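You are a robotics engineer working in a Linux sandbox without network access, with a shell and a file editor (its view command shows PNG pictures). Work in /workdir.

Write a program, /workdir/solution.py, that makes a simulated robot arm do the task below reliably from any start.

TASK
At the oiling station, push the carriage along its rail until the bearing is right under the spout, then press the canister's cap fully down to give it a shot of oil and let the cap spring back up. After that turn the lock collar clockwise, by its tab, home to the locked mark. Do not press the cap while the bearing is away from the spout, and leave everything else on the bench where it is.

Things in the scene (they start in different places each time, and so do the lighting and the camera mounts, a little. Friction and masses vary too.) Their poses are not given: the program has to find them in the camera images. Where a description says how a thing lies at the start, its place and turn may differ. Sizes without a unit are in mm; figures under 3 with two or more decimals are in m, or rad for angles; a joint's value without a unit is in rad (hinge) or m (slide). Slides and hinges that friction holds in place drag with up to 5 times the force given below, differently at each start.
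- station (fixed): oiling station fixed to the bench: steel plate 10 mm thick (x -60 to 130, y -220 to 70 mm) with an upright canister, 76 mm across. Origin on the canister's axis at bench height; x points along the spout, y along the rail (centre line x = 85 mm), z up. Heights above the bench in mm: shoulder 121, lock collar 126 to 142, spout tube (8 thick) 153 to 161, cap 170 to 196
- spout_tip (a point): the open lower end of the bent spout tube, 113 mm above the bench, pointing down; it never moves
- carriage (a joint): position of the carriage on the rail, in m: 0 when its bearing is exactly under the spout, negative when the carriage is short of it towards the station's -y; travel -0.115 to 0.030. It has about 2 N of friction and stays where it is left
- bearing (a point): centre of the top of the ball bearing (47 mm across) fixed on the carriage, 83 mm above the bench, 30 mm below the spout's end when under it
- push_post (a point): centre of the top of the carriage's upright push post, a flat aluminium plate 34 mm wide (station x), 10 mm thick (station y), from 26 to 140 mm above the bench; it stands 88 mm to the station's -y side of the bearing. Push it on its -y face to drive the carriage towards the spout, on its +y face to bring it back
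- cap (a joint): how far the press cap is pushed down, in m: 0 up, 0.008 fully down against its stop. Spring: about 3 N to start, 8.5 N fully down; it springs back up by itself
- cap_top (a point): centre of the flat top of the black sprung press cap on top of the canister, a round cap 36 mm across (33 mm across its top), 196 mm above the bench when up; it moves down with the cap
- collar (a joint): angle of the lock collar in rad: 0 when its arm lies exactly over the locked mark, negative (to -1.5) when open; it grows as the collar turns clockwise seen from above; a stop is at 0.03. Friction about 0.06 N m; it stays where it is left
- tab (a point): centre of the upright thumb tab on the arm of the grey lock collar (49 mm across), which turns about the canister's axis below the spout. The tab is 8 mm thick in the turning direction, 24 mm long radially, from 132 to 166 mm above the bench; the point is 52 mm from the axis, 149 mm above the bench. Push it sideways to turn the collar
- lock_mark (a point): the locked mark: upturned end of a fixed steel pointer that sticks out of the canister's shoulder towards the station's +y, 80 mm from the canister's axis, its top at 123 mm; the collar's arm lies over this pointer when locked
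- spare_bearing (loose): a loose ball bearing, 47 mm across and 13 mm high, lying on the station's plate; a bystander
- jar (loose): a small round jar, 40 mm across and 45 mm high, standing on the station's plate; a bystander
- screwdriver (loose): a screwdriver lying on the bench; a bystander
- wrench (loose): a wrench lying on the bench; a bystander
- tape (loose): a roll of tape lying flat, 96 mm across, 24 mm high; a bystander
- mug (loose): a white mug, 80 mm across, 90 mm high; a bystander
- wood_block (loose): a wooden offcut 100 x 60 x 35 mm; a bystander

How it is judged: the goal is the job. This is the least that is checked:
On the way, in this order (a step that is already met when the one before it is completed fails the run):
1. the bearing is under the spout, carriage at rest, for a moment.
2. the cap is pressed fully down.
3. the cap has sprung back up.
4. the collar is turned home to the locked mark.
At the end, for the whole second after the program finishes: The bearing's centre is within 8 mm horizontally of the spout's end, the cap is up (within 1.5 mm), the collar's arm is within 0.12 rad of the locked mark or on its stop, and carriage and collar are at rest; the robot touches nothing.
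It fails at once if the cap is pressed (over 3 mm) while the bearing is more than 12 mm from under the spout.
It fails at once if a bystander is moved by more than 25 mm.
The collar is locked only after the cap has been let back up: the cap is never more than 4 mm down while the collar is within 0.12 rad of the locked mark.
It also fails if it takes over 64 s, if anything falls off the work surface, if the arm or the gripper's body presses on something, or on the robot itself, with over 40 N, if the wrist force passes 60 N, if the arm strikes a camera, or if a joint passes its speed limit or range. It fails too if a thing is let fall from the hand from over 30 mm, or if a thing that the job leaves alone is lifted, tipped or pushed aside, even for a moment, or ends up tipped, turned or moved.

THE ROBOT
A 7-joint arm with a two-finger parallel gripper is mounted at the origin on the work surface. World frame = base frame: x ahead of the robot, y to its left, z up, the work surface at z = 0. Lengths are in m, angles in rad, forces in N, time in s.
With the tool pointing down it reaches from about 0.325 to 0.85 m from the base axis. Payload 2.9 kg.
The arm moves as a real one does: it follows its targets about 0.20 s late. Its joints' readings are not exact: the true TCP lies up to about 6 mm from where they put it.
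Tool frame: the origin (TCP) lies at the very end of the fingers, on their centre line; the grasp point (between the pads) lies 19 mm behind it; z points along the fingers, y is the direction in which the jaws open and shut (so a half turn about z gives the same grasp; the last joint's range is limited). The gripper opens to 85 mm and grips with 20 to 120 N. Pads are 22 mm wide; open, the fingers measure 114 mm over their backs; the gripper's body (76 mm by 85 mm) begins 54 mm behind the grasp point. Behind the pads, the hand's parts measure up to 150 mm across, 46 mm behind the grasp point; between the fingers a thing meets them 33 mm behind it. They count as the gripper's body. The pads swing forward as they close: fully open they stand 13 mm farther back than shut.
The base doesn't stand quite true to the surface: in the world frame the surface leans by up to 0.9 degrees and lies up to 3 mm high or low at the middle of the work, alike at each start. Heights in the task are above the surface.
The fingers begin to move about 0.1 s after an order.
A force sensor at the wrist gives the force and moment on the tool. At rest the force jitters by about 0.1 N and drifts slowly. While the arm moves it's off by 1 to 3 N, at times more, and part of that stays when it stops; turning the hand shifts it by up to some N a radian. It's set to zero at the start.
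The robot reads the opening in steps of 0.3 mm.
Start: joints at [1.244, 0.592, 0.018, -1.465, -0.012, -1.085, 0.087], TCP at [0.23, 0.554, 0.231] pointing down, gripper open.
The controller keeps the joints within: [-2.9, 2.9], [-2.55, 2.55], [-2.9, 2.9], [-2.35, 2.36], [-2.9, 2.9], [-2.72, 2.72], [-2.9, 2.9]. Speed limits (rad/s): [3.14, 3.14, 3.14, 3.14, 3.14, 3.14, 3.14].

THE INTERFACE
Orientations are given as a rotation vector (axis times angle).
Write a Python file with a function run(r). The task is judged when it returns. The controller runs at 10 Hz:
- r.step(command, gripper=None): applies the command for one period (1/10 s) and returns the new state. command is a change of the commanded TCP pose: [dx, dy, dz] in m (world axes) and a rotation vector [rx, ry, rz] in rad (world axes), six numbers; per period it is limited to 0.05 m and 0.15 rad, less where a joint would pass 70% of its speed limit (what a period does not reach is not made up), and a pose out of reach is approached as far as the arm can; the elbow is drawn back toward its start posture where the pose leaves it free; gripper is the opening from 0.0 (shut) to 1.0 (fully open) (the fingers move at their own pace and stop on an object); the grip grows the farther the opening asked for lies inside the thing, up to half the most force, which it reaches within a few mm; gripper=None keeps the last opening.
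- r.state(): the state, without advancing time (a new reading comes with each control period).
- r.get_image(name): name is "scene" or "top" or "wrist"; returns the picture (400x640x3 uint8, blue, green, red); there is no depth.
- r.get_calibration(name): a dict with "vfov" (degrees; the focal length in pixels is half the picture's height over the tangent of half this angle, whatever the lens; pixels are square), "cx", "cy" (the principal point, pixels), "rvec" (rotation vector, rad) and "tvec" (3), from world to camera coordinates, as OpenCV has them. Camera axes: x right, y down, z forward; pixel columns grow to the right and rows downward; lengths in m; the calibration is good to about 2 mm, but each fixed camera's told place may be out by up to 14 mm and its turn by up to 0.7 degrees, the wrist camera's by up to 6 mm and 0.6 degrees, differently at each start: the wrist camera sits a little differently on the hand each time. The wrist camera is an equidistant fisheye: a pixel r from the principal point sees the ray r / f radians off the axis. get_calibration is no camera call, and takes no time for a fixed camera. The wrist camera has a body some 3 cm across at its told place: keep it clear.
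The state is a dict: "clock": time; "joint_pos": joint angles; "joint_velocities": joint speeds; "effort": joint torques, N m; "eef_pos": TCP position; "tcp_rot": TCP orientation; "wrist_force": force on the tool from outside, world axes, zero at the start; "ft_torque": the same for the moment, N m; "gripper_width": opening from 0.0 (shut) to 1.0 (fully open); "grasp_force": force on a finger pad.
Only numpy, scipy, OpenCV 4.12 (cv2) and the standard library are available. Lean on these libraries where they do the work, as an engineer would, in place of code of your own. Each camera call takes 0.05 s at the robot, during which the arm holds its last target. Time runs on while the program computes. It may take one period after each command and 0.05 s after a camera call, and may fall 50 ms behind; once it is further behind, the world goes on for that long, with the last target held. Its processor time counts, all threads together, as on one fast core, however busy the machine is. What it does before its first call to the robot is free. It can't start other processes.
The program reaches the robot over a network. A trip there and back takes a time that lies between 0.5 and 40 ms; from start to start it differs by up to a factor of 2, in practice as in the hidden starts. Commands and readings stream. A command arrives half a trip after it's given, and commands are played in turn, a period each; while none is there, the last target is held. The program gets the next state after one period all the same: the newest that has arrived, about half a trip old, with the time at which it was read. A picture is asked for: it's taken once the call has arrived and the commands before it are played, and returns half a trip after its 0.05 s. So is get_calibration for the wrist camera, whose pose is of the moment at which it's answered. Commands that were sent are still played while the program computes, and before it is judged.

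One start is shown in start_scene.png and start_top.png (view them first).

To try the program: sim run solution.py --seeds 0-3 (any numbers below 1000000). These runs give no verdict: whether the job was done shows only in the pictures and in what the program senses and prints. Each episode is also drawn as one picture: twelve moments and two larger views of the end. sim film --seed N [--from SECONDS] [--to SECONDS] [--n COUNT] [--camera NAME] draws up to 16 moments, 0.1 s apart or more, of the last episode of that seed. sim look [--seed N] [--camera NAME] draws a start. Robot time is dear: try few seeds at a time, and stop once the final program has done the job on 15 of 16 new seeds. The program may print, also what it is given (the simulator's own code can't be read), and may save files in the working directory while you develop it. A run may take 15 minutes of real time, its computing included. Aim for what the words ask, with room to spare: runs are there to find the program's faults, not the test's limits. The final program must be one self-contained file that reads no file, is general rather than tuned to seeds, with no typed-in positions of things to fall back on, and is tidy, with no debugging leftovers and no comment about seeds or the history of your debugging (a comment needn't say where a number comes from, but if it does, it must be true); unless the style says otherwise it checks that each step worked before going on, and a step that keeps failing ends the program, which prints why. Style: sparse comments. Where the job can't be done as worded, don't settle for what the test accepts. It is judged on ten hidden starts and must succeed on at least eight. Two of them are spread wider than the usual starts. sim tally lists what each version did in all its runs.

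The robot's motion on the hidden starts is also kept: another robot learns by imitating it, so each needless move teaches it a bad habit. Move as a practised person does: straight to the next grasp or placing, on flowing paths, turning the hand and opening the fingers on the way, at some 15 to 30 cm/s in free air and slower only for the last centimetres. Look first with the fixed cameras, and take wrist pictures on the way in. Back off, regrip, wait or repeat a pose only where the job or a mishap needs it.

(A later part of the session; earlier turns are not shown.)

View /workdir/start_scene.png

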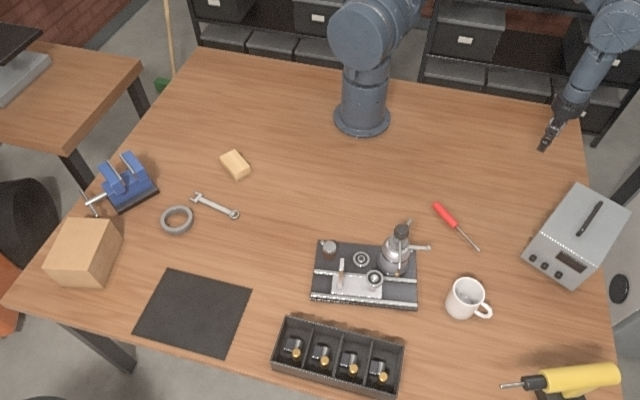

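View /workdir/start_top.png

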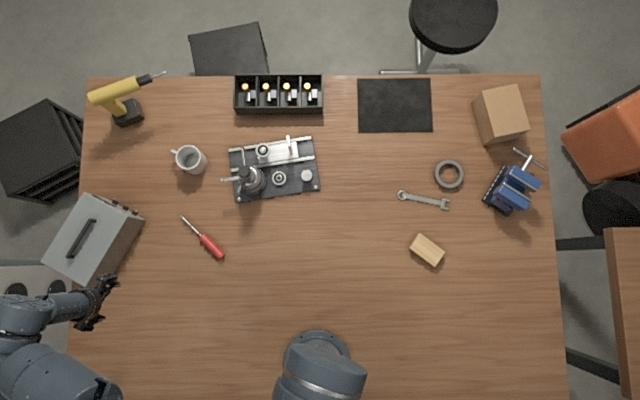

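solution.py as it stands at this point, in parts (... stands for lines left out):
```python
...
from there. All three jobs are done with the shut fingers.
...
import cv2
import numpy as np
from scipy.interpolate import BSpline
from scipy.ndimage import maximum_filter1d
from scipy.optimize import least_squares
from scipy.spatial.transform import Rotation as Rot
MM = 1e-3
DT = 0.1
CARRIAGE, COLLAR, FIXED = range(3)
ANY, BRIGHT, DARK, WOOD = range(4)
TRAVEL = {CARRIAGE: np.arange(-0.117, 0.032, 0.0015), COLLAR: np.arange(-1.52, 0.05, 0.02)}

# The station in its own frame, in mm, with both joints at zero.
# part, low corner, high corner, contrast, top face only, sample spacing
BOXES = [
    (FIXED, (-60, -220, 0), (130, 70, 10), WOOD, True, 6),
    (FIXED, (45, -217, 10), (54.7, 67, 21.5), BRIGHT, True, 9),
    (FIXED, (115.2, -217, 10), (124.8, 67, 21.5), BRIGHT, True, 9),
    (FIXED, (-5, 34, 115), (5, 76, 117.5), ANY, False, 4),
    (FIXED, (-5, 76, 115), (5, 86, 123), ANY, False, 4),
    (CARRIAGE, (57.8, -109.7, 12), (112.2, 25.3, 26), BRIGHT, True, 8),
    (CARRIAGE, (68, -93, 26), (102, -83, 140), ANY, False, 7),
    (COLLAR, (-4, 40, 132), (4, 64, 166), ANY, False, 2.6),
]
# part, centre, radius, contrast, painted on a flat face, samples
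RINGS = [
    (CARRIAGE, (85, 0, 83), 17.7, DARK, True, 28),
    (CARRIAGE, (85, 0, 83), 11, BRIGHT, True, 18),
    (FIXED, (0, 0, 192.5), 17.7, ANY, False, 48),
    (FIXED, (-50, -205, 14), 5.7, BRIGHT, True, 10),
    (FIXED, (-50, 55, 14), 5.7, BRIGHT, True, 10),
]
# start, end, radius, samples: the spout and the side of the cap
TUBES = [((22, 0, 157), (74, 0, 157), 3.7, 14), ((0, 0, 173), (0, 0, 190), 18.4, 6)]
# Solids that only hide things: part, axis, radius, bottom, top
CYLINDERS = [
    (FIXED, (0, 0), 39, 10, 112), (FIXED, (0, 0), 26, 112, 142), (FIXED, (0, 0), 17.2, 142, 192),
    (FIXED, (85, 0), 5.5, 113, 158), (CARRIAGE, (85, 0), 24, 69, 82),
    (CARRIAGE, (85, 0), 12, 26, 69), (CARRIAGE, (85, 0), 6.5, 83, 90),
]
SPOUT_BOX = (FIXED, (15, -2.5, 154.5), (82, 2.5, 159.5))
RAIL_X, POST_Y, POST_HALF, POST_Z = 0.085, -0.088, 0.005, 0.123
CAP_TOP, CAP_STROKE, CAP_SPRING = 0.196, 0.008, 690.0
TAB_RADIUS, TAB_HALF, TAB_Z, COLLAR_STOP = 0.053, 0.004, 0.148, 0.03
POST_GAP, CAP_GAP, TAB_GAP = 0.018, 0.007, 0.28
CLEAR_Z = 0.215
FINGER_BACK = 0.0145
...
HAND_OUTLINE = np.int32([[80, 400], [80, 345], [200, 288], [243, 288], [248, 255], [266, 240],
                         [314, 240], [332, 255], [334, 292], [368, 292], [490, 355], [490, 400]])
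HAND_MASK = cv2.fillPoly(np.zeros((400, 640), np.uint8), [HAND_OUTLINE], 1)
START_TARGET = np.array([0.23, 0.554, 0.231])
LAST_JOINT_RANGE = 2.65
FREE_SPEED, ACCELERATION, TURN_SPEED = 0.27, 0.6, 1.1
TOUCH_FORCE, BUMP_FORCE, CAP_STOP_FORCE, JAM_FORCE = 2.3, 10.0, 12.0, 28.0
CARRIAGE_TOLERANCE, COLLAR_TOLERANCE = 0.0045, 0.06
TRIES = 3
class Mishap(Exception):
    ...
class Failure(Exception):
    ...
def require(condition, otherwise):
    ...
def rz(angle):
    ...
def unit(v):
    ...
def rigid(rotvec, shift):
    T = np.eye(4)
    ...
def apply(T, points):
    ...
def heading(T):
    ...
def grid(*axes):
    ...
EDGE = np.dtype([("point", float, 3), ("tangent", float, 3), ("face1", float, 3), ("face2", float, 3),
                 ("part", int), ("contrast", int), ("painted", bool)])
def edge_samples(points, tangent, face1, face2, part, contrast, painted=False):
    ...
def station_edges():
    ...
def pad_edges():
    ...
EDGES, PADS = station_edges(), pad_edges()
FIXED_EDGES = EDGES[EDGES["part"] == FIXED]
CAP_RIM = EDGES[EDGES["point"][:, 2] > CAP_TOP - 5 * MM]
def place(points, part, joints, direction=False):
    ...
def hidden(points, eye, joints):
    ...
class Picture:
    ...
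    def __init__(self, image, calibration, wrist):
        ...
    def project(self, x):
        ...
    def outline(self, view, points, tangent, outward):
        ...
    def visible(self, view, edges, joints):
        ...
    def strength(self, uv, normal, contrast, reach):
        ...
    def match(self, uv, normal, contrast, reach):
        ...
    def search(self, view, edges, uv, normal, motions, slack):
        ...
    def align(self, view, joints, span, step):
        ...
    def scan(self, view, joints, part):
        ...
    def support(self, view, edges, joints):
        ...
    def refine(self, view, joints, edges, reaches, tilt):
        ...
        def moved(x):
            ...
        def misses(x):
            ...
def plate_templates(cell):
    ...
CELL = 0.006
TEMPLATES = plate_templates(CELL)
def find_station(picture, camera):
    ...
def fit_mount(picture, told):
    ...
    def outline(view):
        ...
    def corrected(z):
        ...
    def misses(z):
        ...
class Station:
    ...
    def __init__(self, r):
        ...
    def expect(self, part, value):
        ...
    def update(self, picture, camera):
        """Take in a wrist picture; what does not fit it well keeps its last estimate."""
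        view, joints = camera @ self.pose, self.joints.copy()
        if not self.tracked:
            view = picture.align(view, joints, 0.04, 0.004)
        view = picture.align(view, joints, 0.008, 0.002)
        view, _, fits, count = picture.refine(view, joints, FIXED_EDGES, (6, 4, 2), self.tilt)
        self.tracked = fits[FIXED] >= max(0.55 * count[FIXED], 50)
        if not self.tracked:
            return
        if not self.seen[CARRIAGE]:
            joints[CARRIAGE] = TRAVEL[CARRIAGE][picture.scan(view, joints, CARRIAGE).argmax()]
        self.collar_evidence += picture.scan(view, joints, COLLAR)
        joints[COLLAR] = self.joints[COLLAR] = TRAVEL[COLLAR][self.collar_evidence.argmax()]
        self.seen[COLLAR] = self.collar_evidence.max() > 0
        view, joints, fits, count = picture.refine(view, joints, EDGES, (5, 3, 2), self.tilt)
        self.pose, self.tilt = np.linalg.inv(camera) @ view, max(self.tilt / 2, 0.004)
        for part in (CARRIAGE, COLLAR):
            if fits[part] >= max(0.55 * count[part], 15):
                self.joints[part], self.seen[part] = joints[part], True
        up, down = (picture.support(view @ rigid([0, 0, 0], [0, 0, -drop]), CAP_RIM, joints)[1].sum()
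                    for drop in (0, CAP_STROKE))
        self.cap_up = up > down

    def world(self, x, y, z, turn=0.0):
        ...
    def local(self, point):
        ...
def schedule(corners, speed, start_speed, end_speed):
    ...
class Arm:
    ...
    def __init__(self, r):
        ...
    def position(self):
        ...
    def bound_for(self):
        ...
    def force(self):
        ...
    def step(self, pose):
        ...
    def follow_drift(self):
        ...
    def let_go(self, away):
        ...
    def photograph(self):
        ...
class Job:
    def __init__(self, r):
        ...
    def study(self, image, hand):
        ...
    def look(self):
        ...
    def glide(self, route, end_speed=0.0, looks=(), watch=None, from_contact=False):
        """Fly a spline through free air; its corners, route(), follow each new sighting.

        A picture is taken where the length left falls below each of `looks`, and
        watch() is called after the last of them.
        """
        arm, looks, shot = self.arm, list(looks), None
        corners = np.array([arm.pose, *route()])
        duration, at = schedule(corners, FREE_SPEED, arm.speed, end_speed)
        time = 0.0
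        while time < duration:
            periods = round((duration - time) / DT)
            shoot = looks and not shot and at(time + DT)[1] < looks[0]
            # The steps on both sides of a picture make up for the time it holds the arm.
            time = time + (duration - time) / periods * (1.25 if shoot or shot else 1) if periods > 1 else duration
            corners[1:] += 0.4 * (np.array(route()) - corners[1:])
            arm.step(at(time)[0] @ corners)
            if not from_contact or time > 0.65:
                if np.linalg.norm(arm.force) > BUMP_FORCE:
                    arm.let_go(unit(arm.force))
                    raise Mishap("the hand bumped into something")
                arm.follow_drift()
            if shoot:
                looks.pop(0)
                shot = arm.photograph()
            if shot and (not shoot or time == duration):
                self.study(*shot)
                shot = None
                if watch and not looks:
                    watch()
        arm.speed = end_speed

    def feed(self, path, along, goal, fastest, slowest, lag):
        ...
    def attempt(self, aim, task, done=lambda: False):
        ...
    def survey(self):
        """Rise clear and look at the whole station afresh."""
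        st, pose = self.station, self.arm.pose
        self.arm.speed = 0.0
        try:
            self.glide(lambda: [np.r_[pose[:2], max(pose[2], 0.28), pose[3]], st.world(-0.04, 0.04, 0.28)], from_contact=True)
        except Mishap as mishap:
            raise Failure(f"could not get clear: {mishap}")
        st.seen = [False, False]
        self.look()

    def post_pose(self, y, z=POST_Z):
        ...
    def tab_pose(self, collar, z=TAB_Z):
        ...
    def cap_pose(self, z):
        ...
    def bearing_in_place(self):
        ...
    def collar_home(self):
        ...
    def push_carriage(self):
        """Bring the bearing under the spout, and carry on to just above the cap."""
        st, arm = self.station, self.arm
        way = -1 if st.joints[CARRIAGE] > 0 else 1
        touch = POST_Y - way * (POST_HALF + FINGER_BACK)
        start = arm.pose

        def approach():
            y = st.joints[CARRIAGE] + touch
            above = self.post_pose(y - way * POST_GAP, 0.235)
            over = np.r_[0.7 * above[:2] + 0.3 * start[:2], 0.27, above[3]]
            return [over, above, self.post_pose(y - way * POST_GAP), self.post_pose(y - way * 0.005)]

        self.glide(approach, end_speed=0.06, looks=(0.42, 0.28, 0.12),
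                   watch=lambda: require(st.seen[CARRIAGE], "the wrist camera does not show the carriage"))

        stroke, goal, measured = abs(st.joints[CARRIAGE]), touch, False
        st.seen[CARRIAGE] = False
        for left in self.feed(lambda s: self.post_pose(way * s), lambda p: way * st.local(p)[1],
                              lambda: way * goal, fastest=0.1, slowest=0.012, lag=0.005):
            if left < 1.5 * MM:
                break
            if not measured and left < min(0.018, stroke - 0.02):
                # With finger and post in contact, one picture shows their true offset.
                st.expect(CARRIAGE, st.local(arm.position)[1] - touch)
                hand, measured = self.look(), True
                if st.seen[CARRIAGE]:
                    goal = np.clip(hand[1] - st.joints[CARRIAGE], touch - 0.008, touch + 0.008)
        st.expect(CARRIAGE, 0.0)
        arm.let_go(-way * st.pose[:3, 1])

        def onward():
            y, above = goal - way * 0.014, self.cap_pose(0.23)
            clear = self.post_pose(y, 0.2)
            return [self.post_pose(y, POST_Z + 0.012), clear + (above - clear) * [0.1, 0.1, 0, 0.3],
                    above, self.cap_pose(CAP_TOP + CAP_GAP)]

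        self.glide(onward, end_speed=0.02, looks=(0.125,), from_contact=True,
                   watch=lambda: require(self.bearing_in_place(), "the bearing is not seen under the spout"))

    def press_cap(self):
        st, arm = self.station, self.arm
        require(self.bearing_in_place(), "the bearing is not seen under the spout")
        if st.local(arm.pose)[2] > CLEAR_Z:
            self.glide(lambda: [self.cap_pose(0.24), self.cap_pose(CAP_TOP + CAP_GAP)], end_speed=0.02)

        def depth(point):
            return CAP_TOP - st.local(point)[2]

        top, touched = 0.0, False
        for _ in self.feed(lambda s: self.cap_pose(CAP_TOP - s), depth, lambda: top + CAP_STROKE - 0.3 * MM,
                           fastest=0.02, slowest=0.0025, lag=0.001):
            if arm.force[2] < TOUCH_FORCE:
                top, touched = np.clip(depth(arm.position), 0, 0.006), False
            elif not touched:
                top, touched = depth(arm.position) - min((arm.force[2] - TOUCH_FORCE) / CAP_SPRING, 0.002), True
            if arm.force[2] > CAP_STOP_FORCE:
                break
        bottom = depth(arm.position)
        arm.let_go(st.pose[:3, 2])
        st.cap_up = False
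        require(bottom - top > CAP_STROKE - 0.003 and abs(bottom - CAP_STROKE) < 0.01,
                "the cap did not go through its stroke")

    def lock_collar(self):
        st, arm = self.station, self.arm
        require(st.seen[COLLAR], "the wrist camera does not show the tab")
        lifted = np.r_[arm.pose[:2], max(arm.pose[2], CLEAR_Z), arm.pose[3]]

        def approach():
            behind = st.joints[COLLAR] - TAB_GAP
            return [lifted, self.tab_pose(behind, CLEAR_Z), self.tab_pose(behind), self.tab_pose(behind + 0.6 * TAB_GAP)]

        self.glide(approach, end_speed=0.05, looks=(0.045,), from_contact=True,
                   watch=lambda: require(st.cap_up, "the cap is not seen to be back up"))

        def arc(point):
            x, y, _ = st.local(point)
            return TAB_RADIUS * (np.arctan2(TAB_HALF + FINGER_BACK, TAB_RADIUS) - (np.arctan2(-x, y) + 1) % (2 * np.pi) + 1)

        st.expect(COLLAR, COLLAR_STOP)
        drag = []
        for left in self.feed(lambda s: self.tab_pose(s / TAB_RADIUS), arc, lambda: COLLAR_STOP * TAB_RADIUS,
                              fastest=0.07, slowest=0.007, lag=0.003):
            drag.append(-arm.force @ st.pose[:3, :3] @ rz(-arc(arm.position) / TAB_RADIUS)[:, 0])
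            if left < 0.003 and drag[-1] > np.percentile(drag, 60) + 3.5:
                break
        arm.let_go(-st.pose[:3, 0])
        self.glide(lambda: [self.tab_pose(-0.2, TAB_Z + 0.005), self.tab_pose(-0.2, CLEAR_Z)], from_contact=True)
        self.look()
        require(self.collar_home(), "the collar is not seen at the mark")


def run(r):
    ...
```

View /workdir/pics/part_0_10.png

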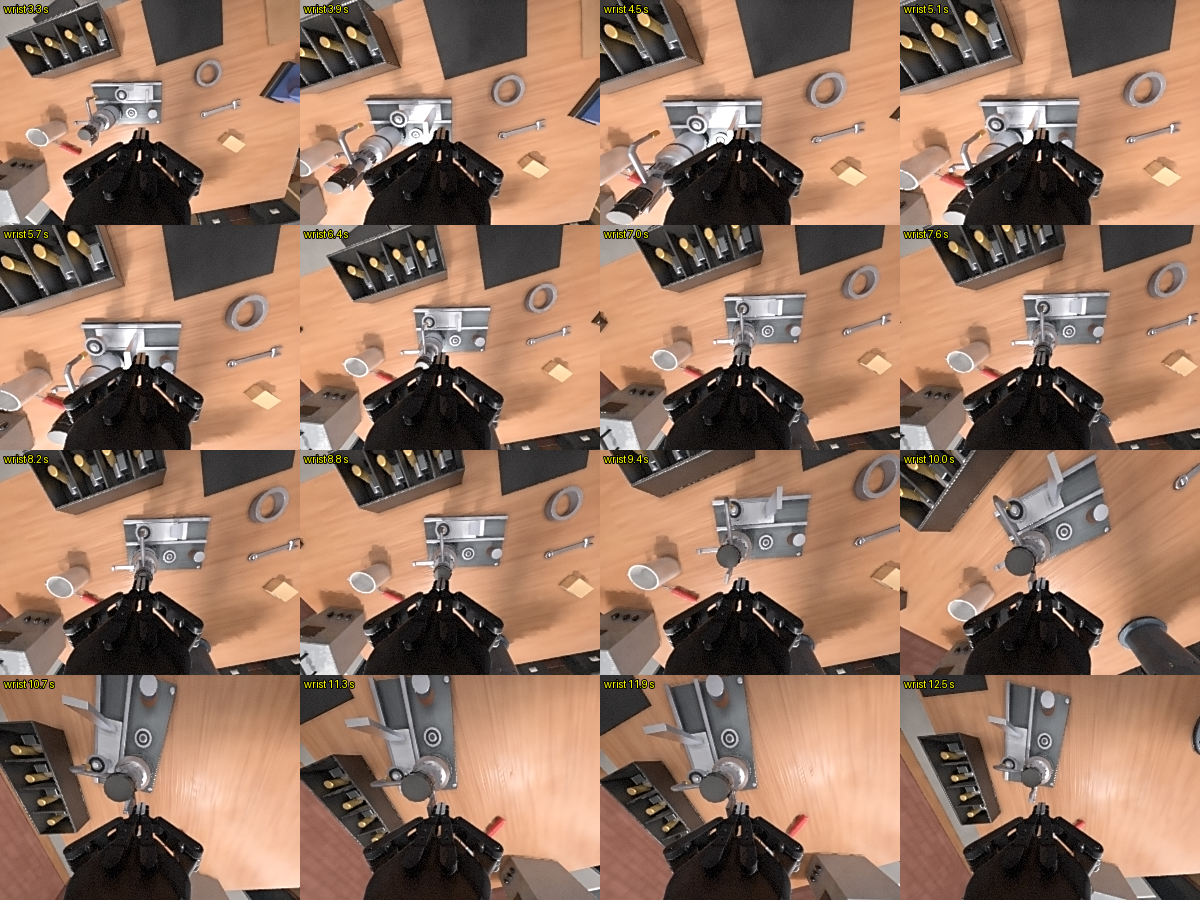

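```bash
cd /workdir; python3 - <<'E'
s=open('solution.py').read()
def rep(a,b):
    global s
    assert s.count(a)==1,(s.count(a),a)
    s=s.replace(a,b)
def between(a,b,new):
    global s
    i=s.index(a);j=s.index(b,i);s=s[:i]+new+s[j:]
between("        joints[COLLAR] = self.joints[COLLAR] = TRAVEL","        up, down =",'''        self.seen[COLLAR] = self.collar_evidence.max() > 1
        if self.seen[COLLAR]:
            joints[COLLAR] = self.joints[COLLAR] = TRAVEL[COLLAR][self.collar_evidence.argmax()]
        view, joints, fits, count = picture.refine(view, joints, EDGES, (5, 3, 2), self.tilt)
        self.pose, self.tilt = np.linalg.inv(camera) @ view, max(self.tilt / 2, 0.004)
        clear = fits >= np.maximum(0.55 * count, 15)
        if clear[CARRIAGE]:
            self.joints[CARRIAGE], self.seen[CARRIAGE] = joints[CARRIAGE], True
        if clear[COLLAR] and self.seen[COLLAR]:
            self.joints[COLLAR] = joints[COLLAR]
''')
rep('''        require(self.collar_home(), "the collar is not seen at the mark")''','''        require(self.collar_home() or not st.seen[COLLAR], "the collar stopped short of the mark")''')
rep('''        start = arm.pose
''','''        gap = POST_GAP if way > 0 else POST_GAP / 2  # the spout leaves less room on the far side
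        start = arm.pose
''')
s=s.replace("y - way * POST_GAP","y - way * gap")
rep('''        drag = []
''','''        drag = []  # the stop shows as a rise above the collar's running friction
''')
rep('''# part, low corner''','''# Boxes: part, low corner''')
rep('''# part, centre, radius''','''# Level circles: part, centre, radius''')
rep('''# start, end, radius, samples: the spout and the side of the cap''','''# The spout and the side of the cap: start, end, radius, samples''')
rep('''    def press_cap(self):
''','''    def press_cap(self):
        """Press the cap down its spring until the force shows the stop, then let it go."""
''')
rep('''    def lock_collar(self):
''','''    def lock_collar(self):
        """Sweep the tab clockwise onto the collar's stop, and lift clear."""
''')
rep('''            x, y, _ = st.local(point)
            return TAB_RADIUS * (np.arctan2(TAB_HALF + FINGER_BACK, TAB_RADIUS) - (np.arctan2(-x, y) + 1) % (2 * np.pi) + 1)
''','''            x, y, _ = st.local(point)
            from_mark = np.arctan2(-y, -x) + np.pi / 2
            return TAB_RADIUS * (np.arctan2(TAB_HALF + FINGER_BACK, TAB_RADIUS) - from_mark)
''')
rep('''        arm, looks, shot = self.arm, list(looks), None
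''','''        arm, looks, shot, time = self.arm, list(looks), None, 0.0
''')
rep('''        time = 0.0
        while''','''        while''')
rep('''            self.glide(lambda: [np.r_[pose[:2], max(pose[2], 0.28), pose[3]], st.world(-0.04, 0.04, 0.28)], from_contact=True)
''','''            self.glide(lambda: [np.r_[pose[:2], max(pose[2], 0.28), pose[3]], st.world(-0.04, 0.04, 0.28)],
                       from_contact=True)
''')
open('solution.py','w').write(s)
import numpy as np
for a in (0,.5,1.6,2.3,-.3,-1.):
    x,y=-np.sin(a),np.cos(a);print(a,np.arctan2(-y,-x)+np.pi/2)
E
sed -n '1,75p;318,700p' solution.py; awk 'length>120' solution.py
```

```text
0 0.0
0.5 0.5
1.6 1.6
2.3 2.3
-0.3 -0.30000000000000004
-1.0 -1.0
"""Oiling station: push the carriage under the spout, press the cap, lock the collar.

The top camera finds the station, and an edge model fitted to wrist pictures tracks it
from there. All three jobs are done with the shut fingers.
"""
import cv2
import numpy as np
from scipy.interpolate import BSpline
from scipy.ndimage import maximum_filter1d
from scipy.optimize import least_squares
from scipy.spatial.transform import Rotation as Rot

MM = 1e-3
DT = 0.1
CARRIAGE, COLLAR, FIXED = range(3)
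ANY, BRIGHT, DARK, WOOD = range(4)
TRAVEL = {CARRIAGE: np.arange(-0.117, 0.032, 0.0015), COLLAR: np.arange(-1.52, 0.05, 0.02)}

# The station in its own frame, in mm, with both joints at zero.
# Boxes: part, low corner, high corner, contrast, top face only, sample spacing
BOXES = [
    (FIXED, (-60, -220, 0), (130, 70, 10), WOOD, True, 6),
    (FIXED, (45, -217, 10), (54.7, 67, 21.5), BRIGHT, True, 9),
    (FIXED, (115.2, -217, 10), (124.8, 67, 21.5), BRIGHT, True, 9),
    (FIXED, (-5, 34, 115), (5, 76, 117.5), ANY, False, 4),
    (FIXED, (-5, 76, 115), (5, 86, 123), ANY, False, 4),
    (CARRIAGE, (57.8, -109.7, 12), (112.2, 25.3, 26), BRIGHT, True, 8),
    (CARRIAGE, (68, -93, 26), (102, -83, 140), ANY, False, 7),
    (COLLAR, (-4, 40, 132), (4, 64, 166), ANY, False, 2.6),
]
# Level circles: part, centre, radius, contrast, painted on a flat face, samples
RINGS = [
    (CARRIAGE, (85, 0, 83), 17.7, DARK, True, 28),
    (CARRIAGE, (85, 0, 83), 11, BRIGHT, True, 18),
    (FIXED, (0, 0, 192.5), 17.7, ANY, False, 48),
    (FIXED, (-50, -205, 14), 5.7, BRIGHT, True, 10),
    (FIXED, (-50, 55, 14), 5.7, BRIGHT, True, 10),
]
# The spout and the side of the cap: start, end, radius, samples
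TUBES = [((22, 0, 157), (74, 0, 157), 3.7, 14), ((0, 0, 173), (0, 0, 190), 18.4, 6)]
# Solids that only hide things: part, axis, radius, bottom, top
CYLINDERS = [
    (FIXED, (0, 0), 39, 10, 112), (FIXED, (0, 0), 26, 112, 142), (FIXED, (0, 0), 17.2, 142, 192),
    (FIXED, (85, 0), 5.5, 113, 158), (CARRIAGE, (85, 0), 24, 69, 82),
    (CARRIAGE, (85, 0), 12, 26, 69), (CARRIAGE, (85, 0), 6.5, 83, 90),
]
SPOUT_BOX = (FIXED, (15, -2.5, 154.5), (82, 2.5, 159.5))
RAIL_X, POST_Y, POST_HALF, POST_Z = 0.085, -0.088, 0.005, 0.123
CAP_TOP, CAP_STROKE, CAP_SPRING = 0.196, 0.008, 690.0
TAB_RADIUS, TAB_HALF, TAB_Z, COLLAR_STOP = 0.053, 0.004, 0.148, 0.03
POST_GAP, CAP_GAP, TAB_GAP = 0.018, 0.007, 0.28
CLEAR_Z = 0.215

FINGER_BACK = 0.0145
# Where the shut hand may cover the wrist picture, in pixels.
HAND_OUTLINE = np.int32([[80, 400], [80, 345], [200, 288], [243, 288], [248, 255], [266, 240],
                         [314, 240], [332, 255], [334, 292], [368, 292], [490, 355], [490, 400]])
HAND_MASK = cv2.fillPoly(np.zeros((400, 640), np.uint8), [HAND_OUTLINE], 1)

START_TARGET = np.array([0.23, 0.554, 0.231])
LAST_JOINT_RANGE = 2.65

FREE_SPEED, ACCELERATION, TURN_SPEED = 0.27, 0.6, 1.1
TOUCH_FORCE, BUMP_FORCE, CAP_STOP_FORCE, JAM_FORCE = 2.3, 10.0, 12.0, 28.0
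CARRIAGE_TOLERANCE, COLLAR_TOLERANCE = 0.0045, 0.06
TRIES = 3


class Mishap(Exception):
    """A step went wrong and may be tried again."""


class Failure(Exception):
    """The job cannot go on."""

        templates.append((angle, *(np.float32(a / a.sum() - b / b.sum()) for a, b in ((bench, rim), (rails, floor)))))
    return templates


CELL = 0.006
TEMPLATES = plate_templates(CELL)


def find_station(picture, camera):
    """Rough pose of the station from a fixed camera, and the strength of the match."""
    xs, ys = np.arange(0.1, 1.0, CELL), np.arange(-0.7, 0.7, CELL)
    cells = grid(xs, ys, [0.012]).reshape(len(ys), len(xs), 3)
    at = picture.project(apply(camera, cells.reshape(-1, 3))).reshape(len(ys), len(xs), 2)
    light, warmth, _ = cv2.split(cv2.remap(picture.channels, at.astype(np.float32), None, cv2.INTER_LINEAR,
                                           borderMode=cv2.BORDER_REPLICATE))
    wood, light = np.clip(warmth / 0.3, 0, 1), np.log(light)
    in_reach = np.abs(np.hypot(cells[..., 0], cells[..., 1]) - 0.58) < 0.26
    half = len(TEMPLATES) // 2
    plates = [cv2.filter2D(wood, -1, plate) * in_reach for _, plate, _ in TEMPLATES[:half]]
    best = (0.0, np.eye(4))
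    for k in np.argsort([-p.max() for p in plates])[:8]:
        for angle, _, rails in TEMPLATES[k::half]:
            score = plates[k] * np.clip(cv2.filter2D(light, -1, rails), 0, 0.5)
            _, peak, _, (i, j) = cv2.minMaxLoc(score)
            if peak > best[0]:
                best = (peak, rigid([0, 0, angle], [xs[i], ys[j], 0]) @ rigid([0, 0, 0], [-0.035, 0.075, 0]))
    return best


def fit_mount(picture, told):
    """Correct the wrist camera's told place on the hand by where it sees the open pads."""
    def outline(view):
        return picture.outline(view, PADS["point"], PADS["tangent"], PADS["face1"])

    def corrected(z):
        return rigid(0.005 * z[:3], 0.004 * z[3:]) @ told

    def misses(z):
        return ((picture.project(apply(corrected(z), PADS["point"])) - found) * normal).sum(1)

    shifts = np.arange(-10, 10.5) * MM
    view = picture.search(told, PADS, *outline(told), grid([0], [0], [0], shifts, shifts, shifts), 3)
    z = np.r_[0, 0, 0, (view - told)[:3, 3] / 0.004]
    for reach in (4, 2):
        uv, normal = outline(corrected(z))
        found, clear = picture.match(uv, normal, PADS["contrast"], reach)
        z = least_squares(lambda z: np.r_[misses(z) * clear, 0.7 * z], z, loss="soft_l1").x
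    return corrected(z) if np.mean((np.abs(misses(z)) < 1.2) & (clear > 0.3)) > 0.7 else told


class Station:
    """What is known of the station: its pose in the world, and its joints."""

    def __init__(self, r):
        calibration = r.get_calibration("top")
        camera = rigid(calibration["rvec"], calibration["tvec"])
        picture = Picture(r.get_image("top"), calibration, wrist=False)
        score, pose = find_station(picture, camera)
        if score < 0.06:
            raise Failure("the top camera does not show the station")
        self.joints = np.zeros(2)
        view = picture.align(camera @ pose, self.joints, 0.008, 0.002)
        self.joints[CARRIAGE] = TRAVEL[CARRIAGE][picture.scan(view, self.joints, CARRIAGE).argmax()]
        self.pose = np.linalg.inv(camera) @ view
        self.tracked, self.cap_up, self.tilt = False, False, 0.015
        self.seen = [False, False]
        # The collar starts open, and until it is turned the pointer must not pass for its tab.
        self.collar_evidence = np.where(TRAVEL[COLLAR] < -0.2, 0.0, -np.inf)

    def expect(self, part, value):
        """A joint has been moved, to about this value, and must be seen anew."""
        self.joints[part], self.seen[part] = value, False
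        if part == COLLAR:
            self.collar_evidence[:] = 0

    def update(self, picture, camera):
        """Take in a wrist picture; what does not fit it well keeps its last estimate."""
        view, joints = camera @ self.pose, self.joints.copy()
        if not self.tracked:
            view = picture.align(view, joints, 0.04, 0.004)
        view = picture.align(view, joints, 0.008, 0.002)
        view, _, fits, count = picture.refine(view, joints, FIXED_EDGES, (6, 4, 2), self.tilt)
        self.tracked = fits[FIXED] >= max(0.55 * count[FIXED], 50)
        if not self.tracked:
            return
        if not self.seen[CARRIAGE]:
            joints[CARRIAGE] = TRAVEL[CARRIAGE][picture.scan(view, joints, CARRIAGE).argmax()]
        self.collar_evidence += picture.scan(view, joints, COLLAR)
        self.seen[COLLAR] = self.collar_evidence.max() > 1
        if self.seen[COLLAR]:
            joints[COLLAR] = self.joints[COLLAR] = TRAVEL[COLLAR][self.collar_evidence.argmax()]
        view, joints, fits, count = picture.refine(view, joints, EDGES, (5, 3, 2), self.tilt)
        self.pose, self.tilt = np.linalg.inv(camera) @ view, max(self.tilt / 2, 0.004)
        clear = fits >= np.maximum(0.55 * count, 15)
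        if clear[CARRIAGE]:
            self.joints[CARRIAGE], self.seen[CARRIAGE] = joints[CARRIAGE], True
        if clear[COLLAR] and self.seen[COLLAR]:
            self.joints[COLLAR] = joints[COLLAR]
        up, down = (picture.support(view @ rigid([0, 0, 0], [0, 0, -drop]), CAP_RIM, joints)[1].sum()
                    for drop in (0, CAP_STROKE))
        self.cap_up = up > down

    def world(self, x, y, z, turn=0.0):
        """Hand pose in the world for one given in the station's frame."""
        return np.r_[apply(self.pose, np.array([x, y, z])), heading(self.pose) + turn]

    def local(self, point):
        return apply(np.linalg.inv(self.pose), point[:3])


# ---------------------------------------------------------------- motion

def schedule(corners, speed, start_speed, end_speed):
    """Time a spline of the corners: its duration, and time -> (corner weights, length left)."""
    degree = min(2, len(corners) - 1)
    knots = np.r_[np.zeros(degree), np.linspace(0, 1, len(corners) - degree + 1), np.ones(degree)]
    basis = BSpline(knots, np.eye(len(corners)), degree)
    u = np.linspace(0, 1, 201)
    steps = np.diff(basis(u) @ corners, axis=0)
    ds = np.maximum(np.linalg.norm(steps[:, :3], axis=1), np.abs(steps[:, 3]) * speed / TURN_SPEED) + 1e-7
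    bend = np.linalg.norm(np.diff(unit(steps[:, :3]), axis=0), axis=1) / ds[1:]
    s = np.r_[0, np.cumsum(ds)]
    limit = np.r_[start_speed, np.minimum(speed, np.sqrt(ACCELERATION / (bend + 1e-9))), end_speed]
    v = np.sqrt((limit ** 2 + 2 * ACCELERATION * np.abs(s[:, None] - s)).min(1))
    t = np.r_[0, np.cumsum(2 * ds / (v[1:] + v[:-1]))]
    return t[-1], lambda time: (basis(np.interp(time, t, u)), s[-1] - np.interp(time, t, s))


class Arm:
    """Keeps the shut hand pointing down; a hand pose is (x, y, z, heading)."""

    def __init__(self, r):
        self.r = r
        self.state = r.state()
        hand = rigid(self.state["tcp_rot"], self.position)
        self.calibration = r.get_calibration("wrist")
        told = rigid(self.calibration["rvec"], self.calibration["tvec"]) @ hand
        self.mount = fit_mount(Picture(r.get_image("wrist"), self.calibration, wrist=True), told)
        # The arm rests a few millimetres off its first target, and commands add to that target.
        at_start = np.linalg.norm(self.position - START_TARGET) < 0.01
        self.pose = np.r_[START_TARGET if at_start else self.position, heading(hand)]
        self.rotation = Rot.from_rotvec(self.state["tcp_rot"])
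        self.trail = [self.pose] * 3
        self.tare, self.speed = np.zeros(3), 0.0

    @property
    def position(self):
        return self.state["eef_pos"]

    @property
    def bound_for(self):
        """Where the commands already sent will bring the hand."""
        return self.position + (self.trail[-1] - self.trail[0])[:3]

    @property
    def force(self):
        return self.state["wrist_force"] - self.tare

    def step(self, pose):
        shift, rotation = (pose - self.pose)[:3], Rot.from_euler("xz", [np.pi, pose[3]])
        self.state = self.r.step(np.r_[shift, (rotation * self.rotation.inv()).as_rotvec()], 0.0)
        self.pose, self.rotation, self.speed = pose, rotation, np.linalg.norm(shift) / DT
        self.trail = self.trail[1:] + [pose]

    def follow_drift(self):
        self.tare += 0.4 * np.clip(self.force, -1, 1)

    def let_go(self, away):
        """Reverse in one step: joint friction keeps the hand pressing through a slow reversal."""
        ahead = max((self.position - self.pose[:3]) @ away, 0)
        self.step(self.pose + np.r_[away * (ahead + 0.005), 0])
        self.speed = 0.04

    def photograph(self):
        """A wrist image, and the hand's transform at the moment it was taken."""
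        before = self.r.state()
        image = self.r.get_image("wrist")
        self.state = after = self.r.state()
        share = 1 - 0.05 / max(after["clock"] - before["clock"], 0.05)
        rotation = Rot.from_rotvec([before["tcp_rot"], after["tcp_rot"]]).mean([1 - share, share])
        return image, rigid(rotation.as_rotvec(), (1 - share) * before["eef_pos"] + share * after["eef_pos"])


class Job:
    def __init__(self, r):
        self.station = Station(r)
        self.arm = Arm(r)

    def study(self, image, hand):
        """Update the station from a wrist image; returns where on the station the hand was."""
        picture = Picture(image, self.arm.calibration, wrist=True)
        self.station.update(picture, self.arm.mount @ np.linalg.inv(hand))
        return self.station.local(hand[:3, 3])

    def look(self):
        return self.study(*self.arm.photograph())

    def glide(self, route, end_speed=0.0, looks=(), watch=None, from_contact=False):
        """Fly a spline through free air; its corners, route(), follow each new sighting.

        A picture is taken where the length left falls below each of `looks`, and
        watch() is called after the last of them.
        """
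        arm, looks, shot, time = self.arm, list(looks), None, 0.0
        corners = np.array([arm.pose, *route()])
        duration, at = schedule(corners, FREE_SPEED, arm.speed, end_speed)
        while time < duration:
            periods = round((duration - time) / DT)
            shoot = looks and not shot and at(time + DT)[1] < looks[0]
            # The steps on both sides of a picture make up for the time it holds the arm.
            time = time + (duration - time) / periods * (1.25 if shoot or shot else 1) if periods > 1 else duration
            corners[1:] += 0.4 * (np.array(route()) - corners[1:])
            arm.step(at(time)[0] @ corners)
            if not from_contact or time > 0.65:
                if np.linalg.norm(arm.force) > BUMP_FORCE:
                    arm.let_go(unit(arm.force))
                    raise Mishap("the hand bumped into something")
                arm.follow_drift()
            if shoot:
                looks.pop(0)
                shot = arm.photograph()
            if shot and (not shoot or time == duration):
                self.study(*shot)
                shot = None
                if watch and not looks:
                    watch()
        arm.speed = end_speed

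    def feed(self, path, along, goal, fastest, slowest, lag):
        """Advance the hand on path(s) in contact, slowing towards goal(); yields the length left.

        along(point) gives s for a point in the world; lag is how far the load may hold the hand back.
        """
        arm = self.arm
        s, speed = along(arm.pose), min(arm.speed, fastest)
        while s < goal() + 0.012:
            left = goal() - along(arm.bound_for)
            yield left
            speed = np.clip(4.5 * min(left, goal() + lag - s), slowest, min(fastest, speed + ACCELERATION * DT / 2))
            s += speed * DT
            arm.step(path(s))
            if np.linalg.norm(arm.force) > JAM_FORCE:
                break
        arm.let_go(unit(path(s - MM) - path(s))[:3])
        raise Mishap("the push jammed or met nothing")

    def attempt(self, aim, task, done=lambda: False):
        for _ in range(TRIES):
            try:
                return task()
            except Mishap as mishap:
                print(f"While trying to {aim}: {mishap}")
            self.survey()
            if done():
                return
        raise Failure(f"could not {aim} in {TRIES} tries")

    def survey(self):
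        """Rise clear and look at the whole station afresh."""
        st, pose = self.station, self.arm.pose
        self.arm.speed = 0.0
        try:
            self.glide(lambda: [np.r_[pose[:2], max(pose[2], 0.28), pose[3]], st.world(-0.04, 0.04, 0.28)],
                       from_contact=True)
        except Mishap as mishap:
            raise Failure(f"could not get clear: {mishap}")
        st.seen = [False, False]
        self.look()

    def post_pose(self, y, z=POST_Z):
        return self.station.world(RAIL_X, y, z)

    def tab_pose(self, collar, z=TAB_Z):
        """The hand with a finger's back against the tab, at this collar angle."""
        x, y, _ = rz(-collar) @ [-TAB_HALF - FINGER_BACK, TAB_RADIUS, 0]
        pose = self.station.world(x, y, z, -np.pi / 2 - collar)
        pose[3] = max(pose[3], np.arctan2(pose[1], pose[0]) - LAST_JOINT_RANGE)
        return pose

    def cap_pose(self, z):
        """The hand over the cap, already turned for the tab."""
        return np.r_[self.station.world(0, 0, z)[:3], self.tab_pose(self.station.joints[COLLAR] - TAB_GAP)[3]]

    def bearing_in_place(self):
        return self.station.seen[CARRIAGE] and abs(self.station.joints[CARRIAGE]) < CARRIAGE_TOLERANCE

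    def collar_home(self):
        return self.station.seen[COLLAR] and self.station.joints[COLLAR] > -COLLAR_TOLERANCE

    def push_carriage(self):
        """Bring the bearing under the spout, and carry on to just above the cap."""
        st, arm = self.station, self.arm
        way = -1 if st.joints[CARRIAGE] > 0 else 1
        touch = POST_Y - way * (POST_HALF + FINGER_BACK)
        gap = POST_GAP if way > 0 else POST_GAP / 2  # the spout leaves less room on the far side
        start = arm.pose

        def approach():
            y = st.joints[CARRIAGE] + touch
            above = self.post_pose(y - way * gap, 0.235)
            over = np.r_[0.7 * above[:2] + 0.3 * start[:2], 0.27, above[3]]
            return [over, above, self.post_pose(y - way * gap), self.post_pose(y - way * 0.005)]

        self.glide(approach, end_speed=0.06, looks=(0.42, 0.28, 0.12),
                   watch=lambda: require(st.seen[CARRIAGE], "the wrist camera does not show the carriage"))

        stroke, goal, measured = abs(st.joints[CARRIAGE]), touch, False
        st.seen[CARRIAGE] = False
        for left in self.feed(lambda s: self.post_pose(way * s), lambda p: way * st.local(p)[1],
                              lambda: way * goal, fastest=0.1, slowest=0.012, lag=0.005):
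            if left < 1.5 * MM:
                break
            if not measured and left < min(0.018, stroke - 0.02):
                # With finger and post in contact, one picture shows their true offset.
                st.expect(CARRIAGE, st.local(arm.position)[1] - touch)
                hand, measured = self.look(), True
                if st.seen[CARRIAGE]:
                    goal = np.clip(hand[1] - st.joints[CARRIAGE], touch - 0.008, touch + 0.008)
        st.expect(CARRIAGE, 0.0)
        arm.let_go(-way * st.pose[:3, 1])

        def onward():
            y, above = goal - way * 0.014, self.cap_pose(0.23)
            clear = self.post_pose(y, 0.2)
            return [self.post_pose(y, POST_Z + 0.012), clear + (above - clear) * [0.1, 0.1, 0, 0.3],
                    above, self.cap_pose(CAP_TOP + CAP_GAP)]

        self.glide(onward, end_speed=0.02, looks=(0.125,), from_contact=True,
                   watch=lambda: require(self.bearing_in_place(), "the bearing is not seen under the spout"))

    def press_cap(self):
        """Press the cap down its spring until the force shows the stop, then let it go."""
        st, arm = self.station, self.arm
        require(self.bearing_in_place(), "the bearing is not seen under the spout")
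        if st.local(arm.pose)[2] > CLEAR_Z:
            self.glide(lambda: [self.cap_pose(0.24), self.cap_pose(CAP_TOP + CAP_GAP)], end_speed=0.02)

        def depth(point):
            return CAP_TOP - st.local(point)[2]

        top, touched = 0.0, False
        for _ in self.feed(lambda s: self.cap_pose(CAP_TOP - s), depth, lambda: top + CAP_STROKE - 0.3 * MM,
                           fastest=0.02, slowest=0.0025, lag=0.001):
            if arm.force[2] < TOUCH_FORCE:
                top, touched = np.clip(depth(arm.position), 0, 0.006), False
            elif not touched:
                top, touched = depth(arm.position) - min((arm.force[2] - TOUCH_FORCE) / CAP_SPRING, 0.002), True
            if arm.force[2] > CAP_STOP_FORCE:
                break
        bottom = depth(arm.position)
        arm.let_go(st.pose[:3, 2])
        st.cap_up = False
        require(bottom - top > CAP_STROKE - 0.003 and abs(bottom - CAP_STROKE) < 0.01,
                "the cap did not go through its stroke")

    def lock_collar(self):
        """Sweep the tab clockwise onto the collar's stop, and lift clear."""
        st, arm = self.station, self.arm
        require(st.seen[COLLAR], "the wrist camera does not show the tab")
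        lifted = np.r_[arm.pose[:2], max(arm.pose[2], CLEAR_Z), arm.pose[3]]

        def approach():
            behind = st.joints[COLLAR] - TAB_GAP
            return [lifted, self.tab_pose(behind, CLEAR_Z), self.tab_pose(behind), self.tab_pose(behind + 0.6 * TAB_GAP)]

        self.glide(approach, end_speed=0.05, looks=(0.045,), from_contact=True,
                   watch=lambda: require(st.cap_up, "the cap is not seen to be back up"))

        def arc(point):
            x, y, _ = st.local(point)
            from_mark = np.arctan2(-y, -x) + np.pi / 2
            return TAB_RADIUS * (np.arctan2(TAB_HALF + FINGER_BACK, TAB_RADIUS) - from_mark)

        st.expect(COLLAR, COLLAR_STOP)
        drag = []  # the stop shows as a rise above the collar's running friction
        for left in self.feed(lambda s: self.tab_pose(s / TAB_RADIUS), arc, lambda: COLLAR_STOP * TAB_RADIUS,
                              fastest=0.07, slowest=0.007, lag=0.003):
            drag.append(-arm.force @ st.pose[:3, :3] @ rz(-arc(arm.position) / TAB_RADIUS)[:, 0])
            if left < 0.003 and drag[-1] > np.percentile(drag, 60) + 3.5:
                break
        arm.let_go(-st.pose[:3, 0])
        self.glide(lambda: [self.tab_pose(-0.2, TAB_Z + 0.005), self.tab_pose(-0.2, CLEAR_Z)], from_contact=True)
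        self.look()
            return [lifted, self.tab_pose(behind, CLEAR_Z), self.tab_pose(behind), self.tab_pose(behind + 0.6 * TAB_GAP)]
```

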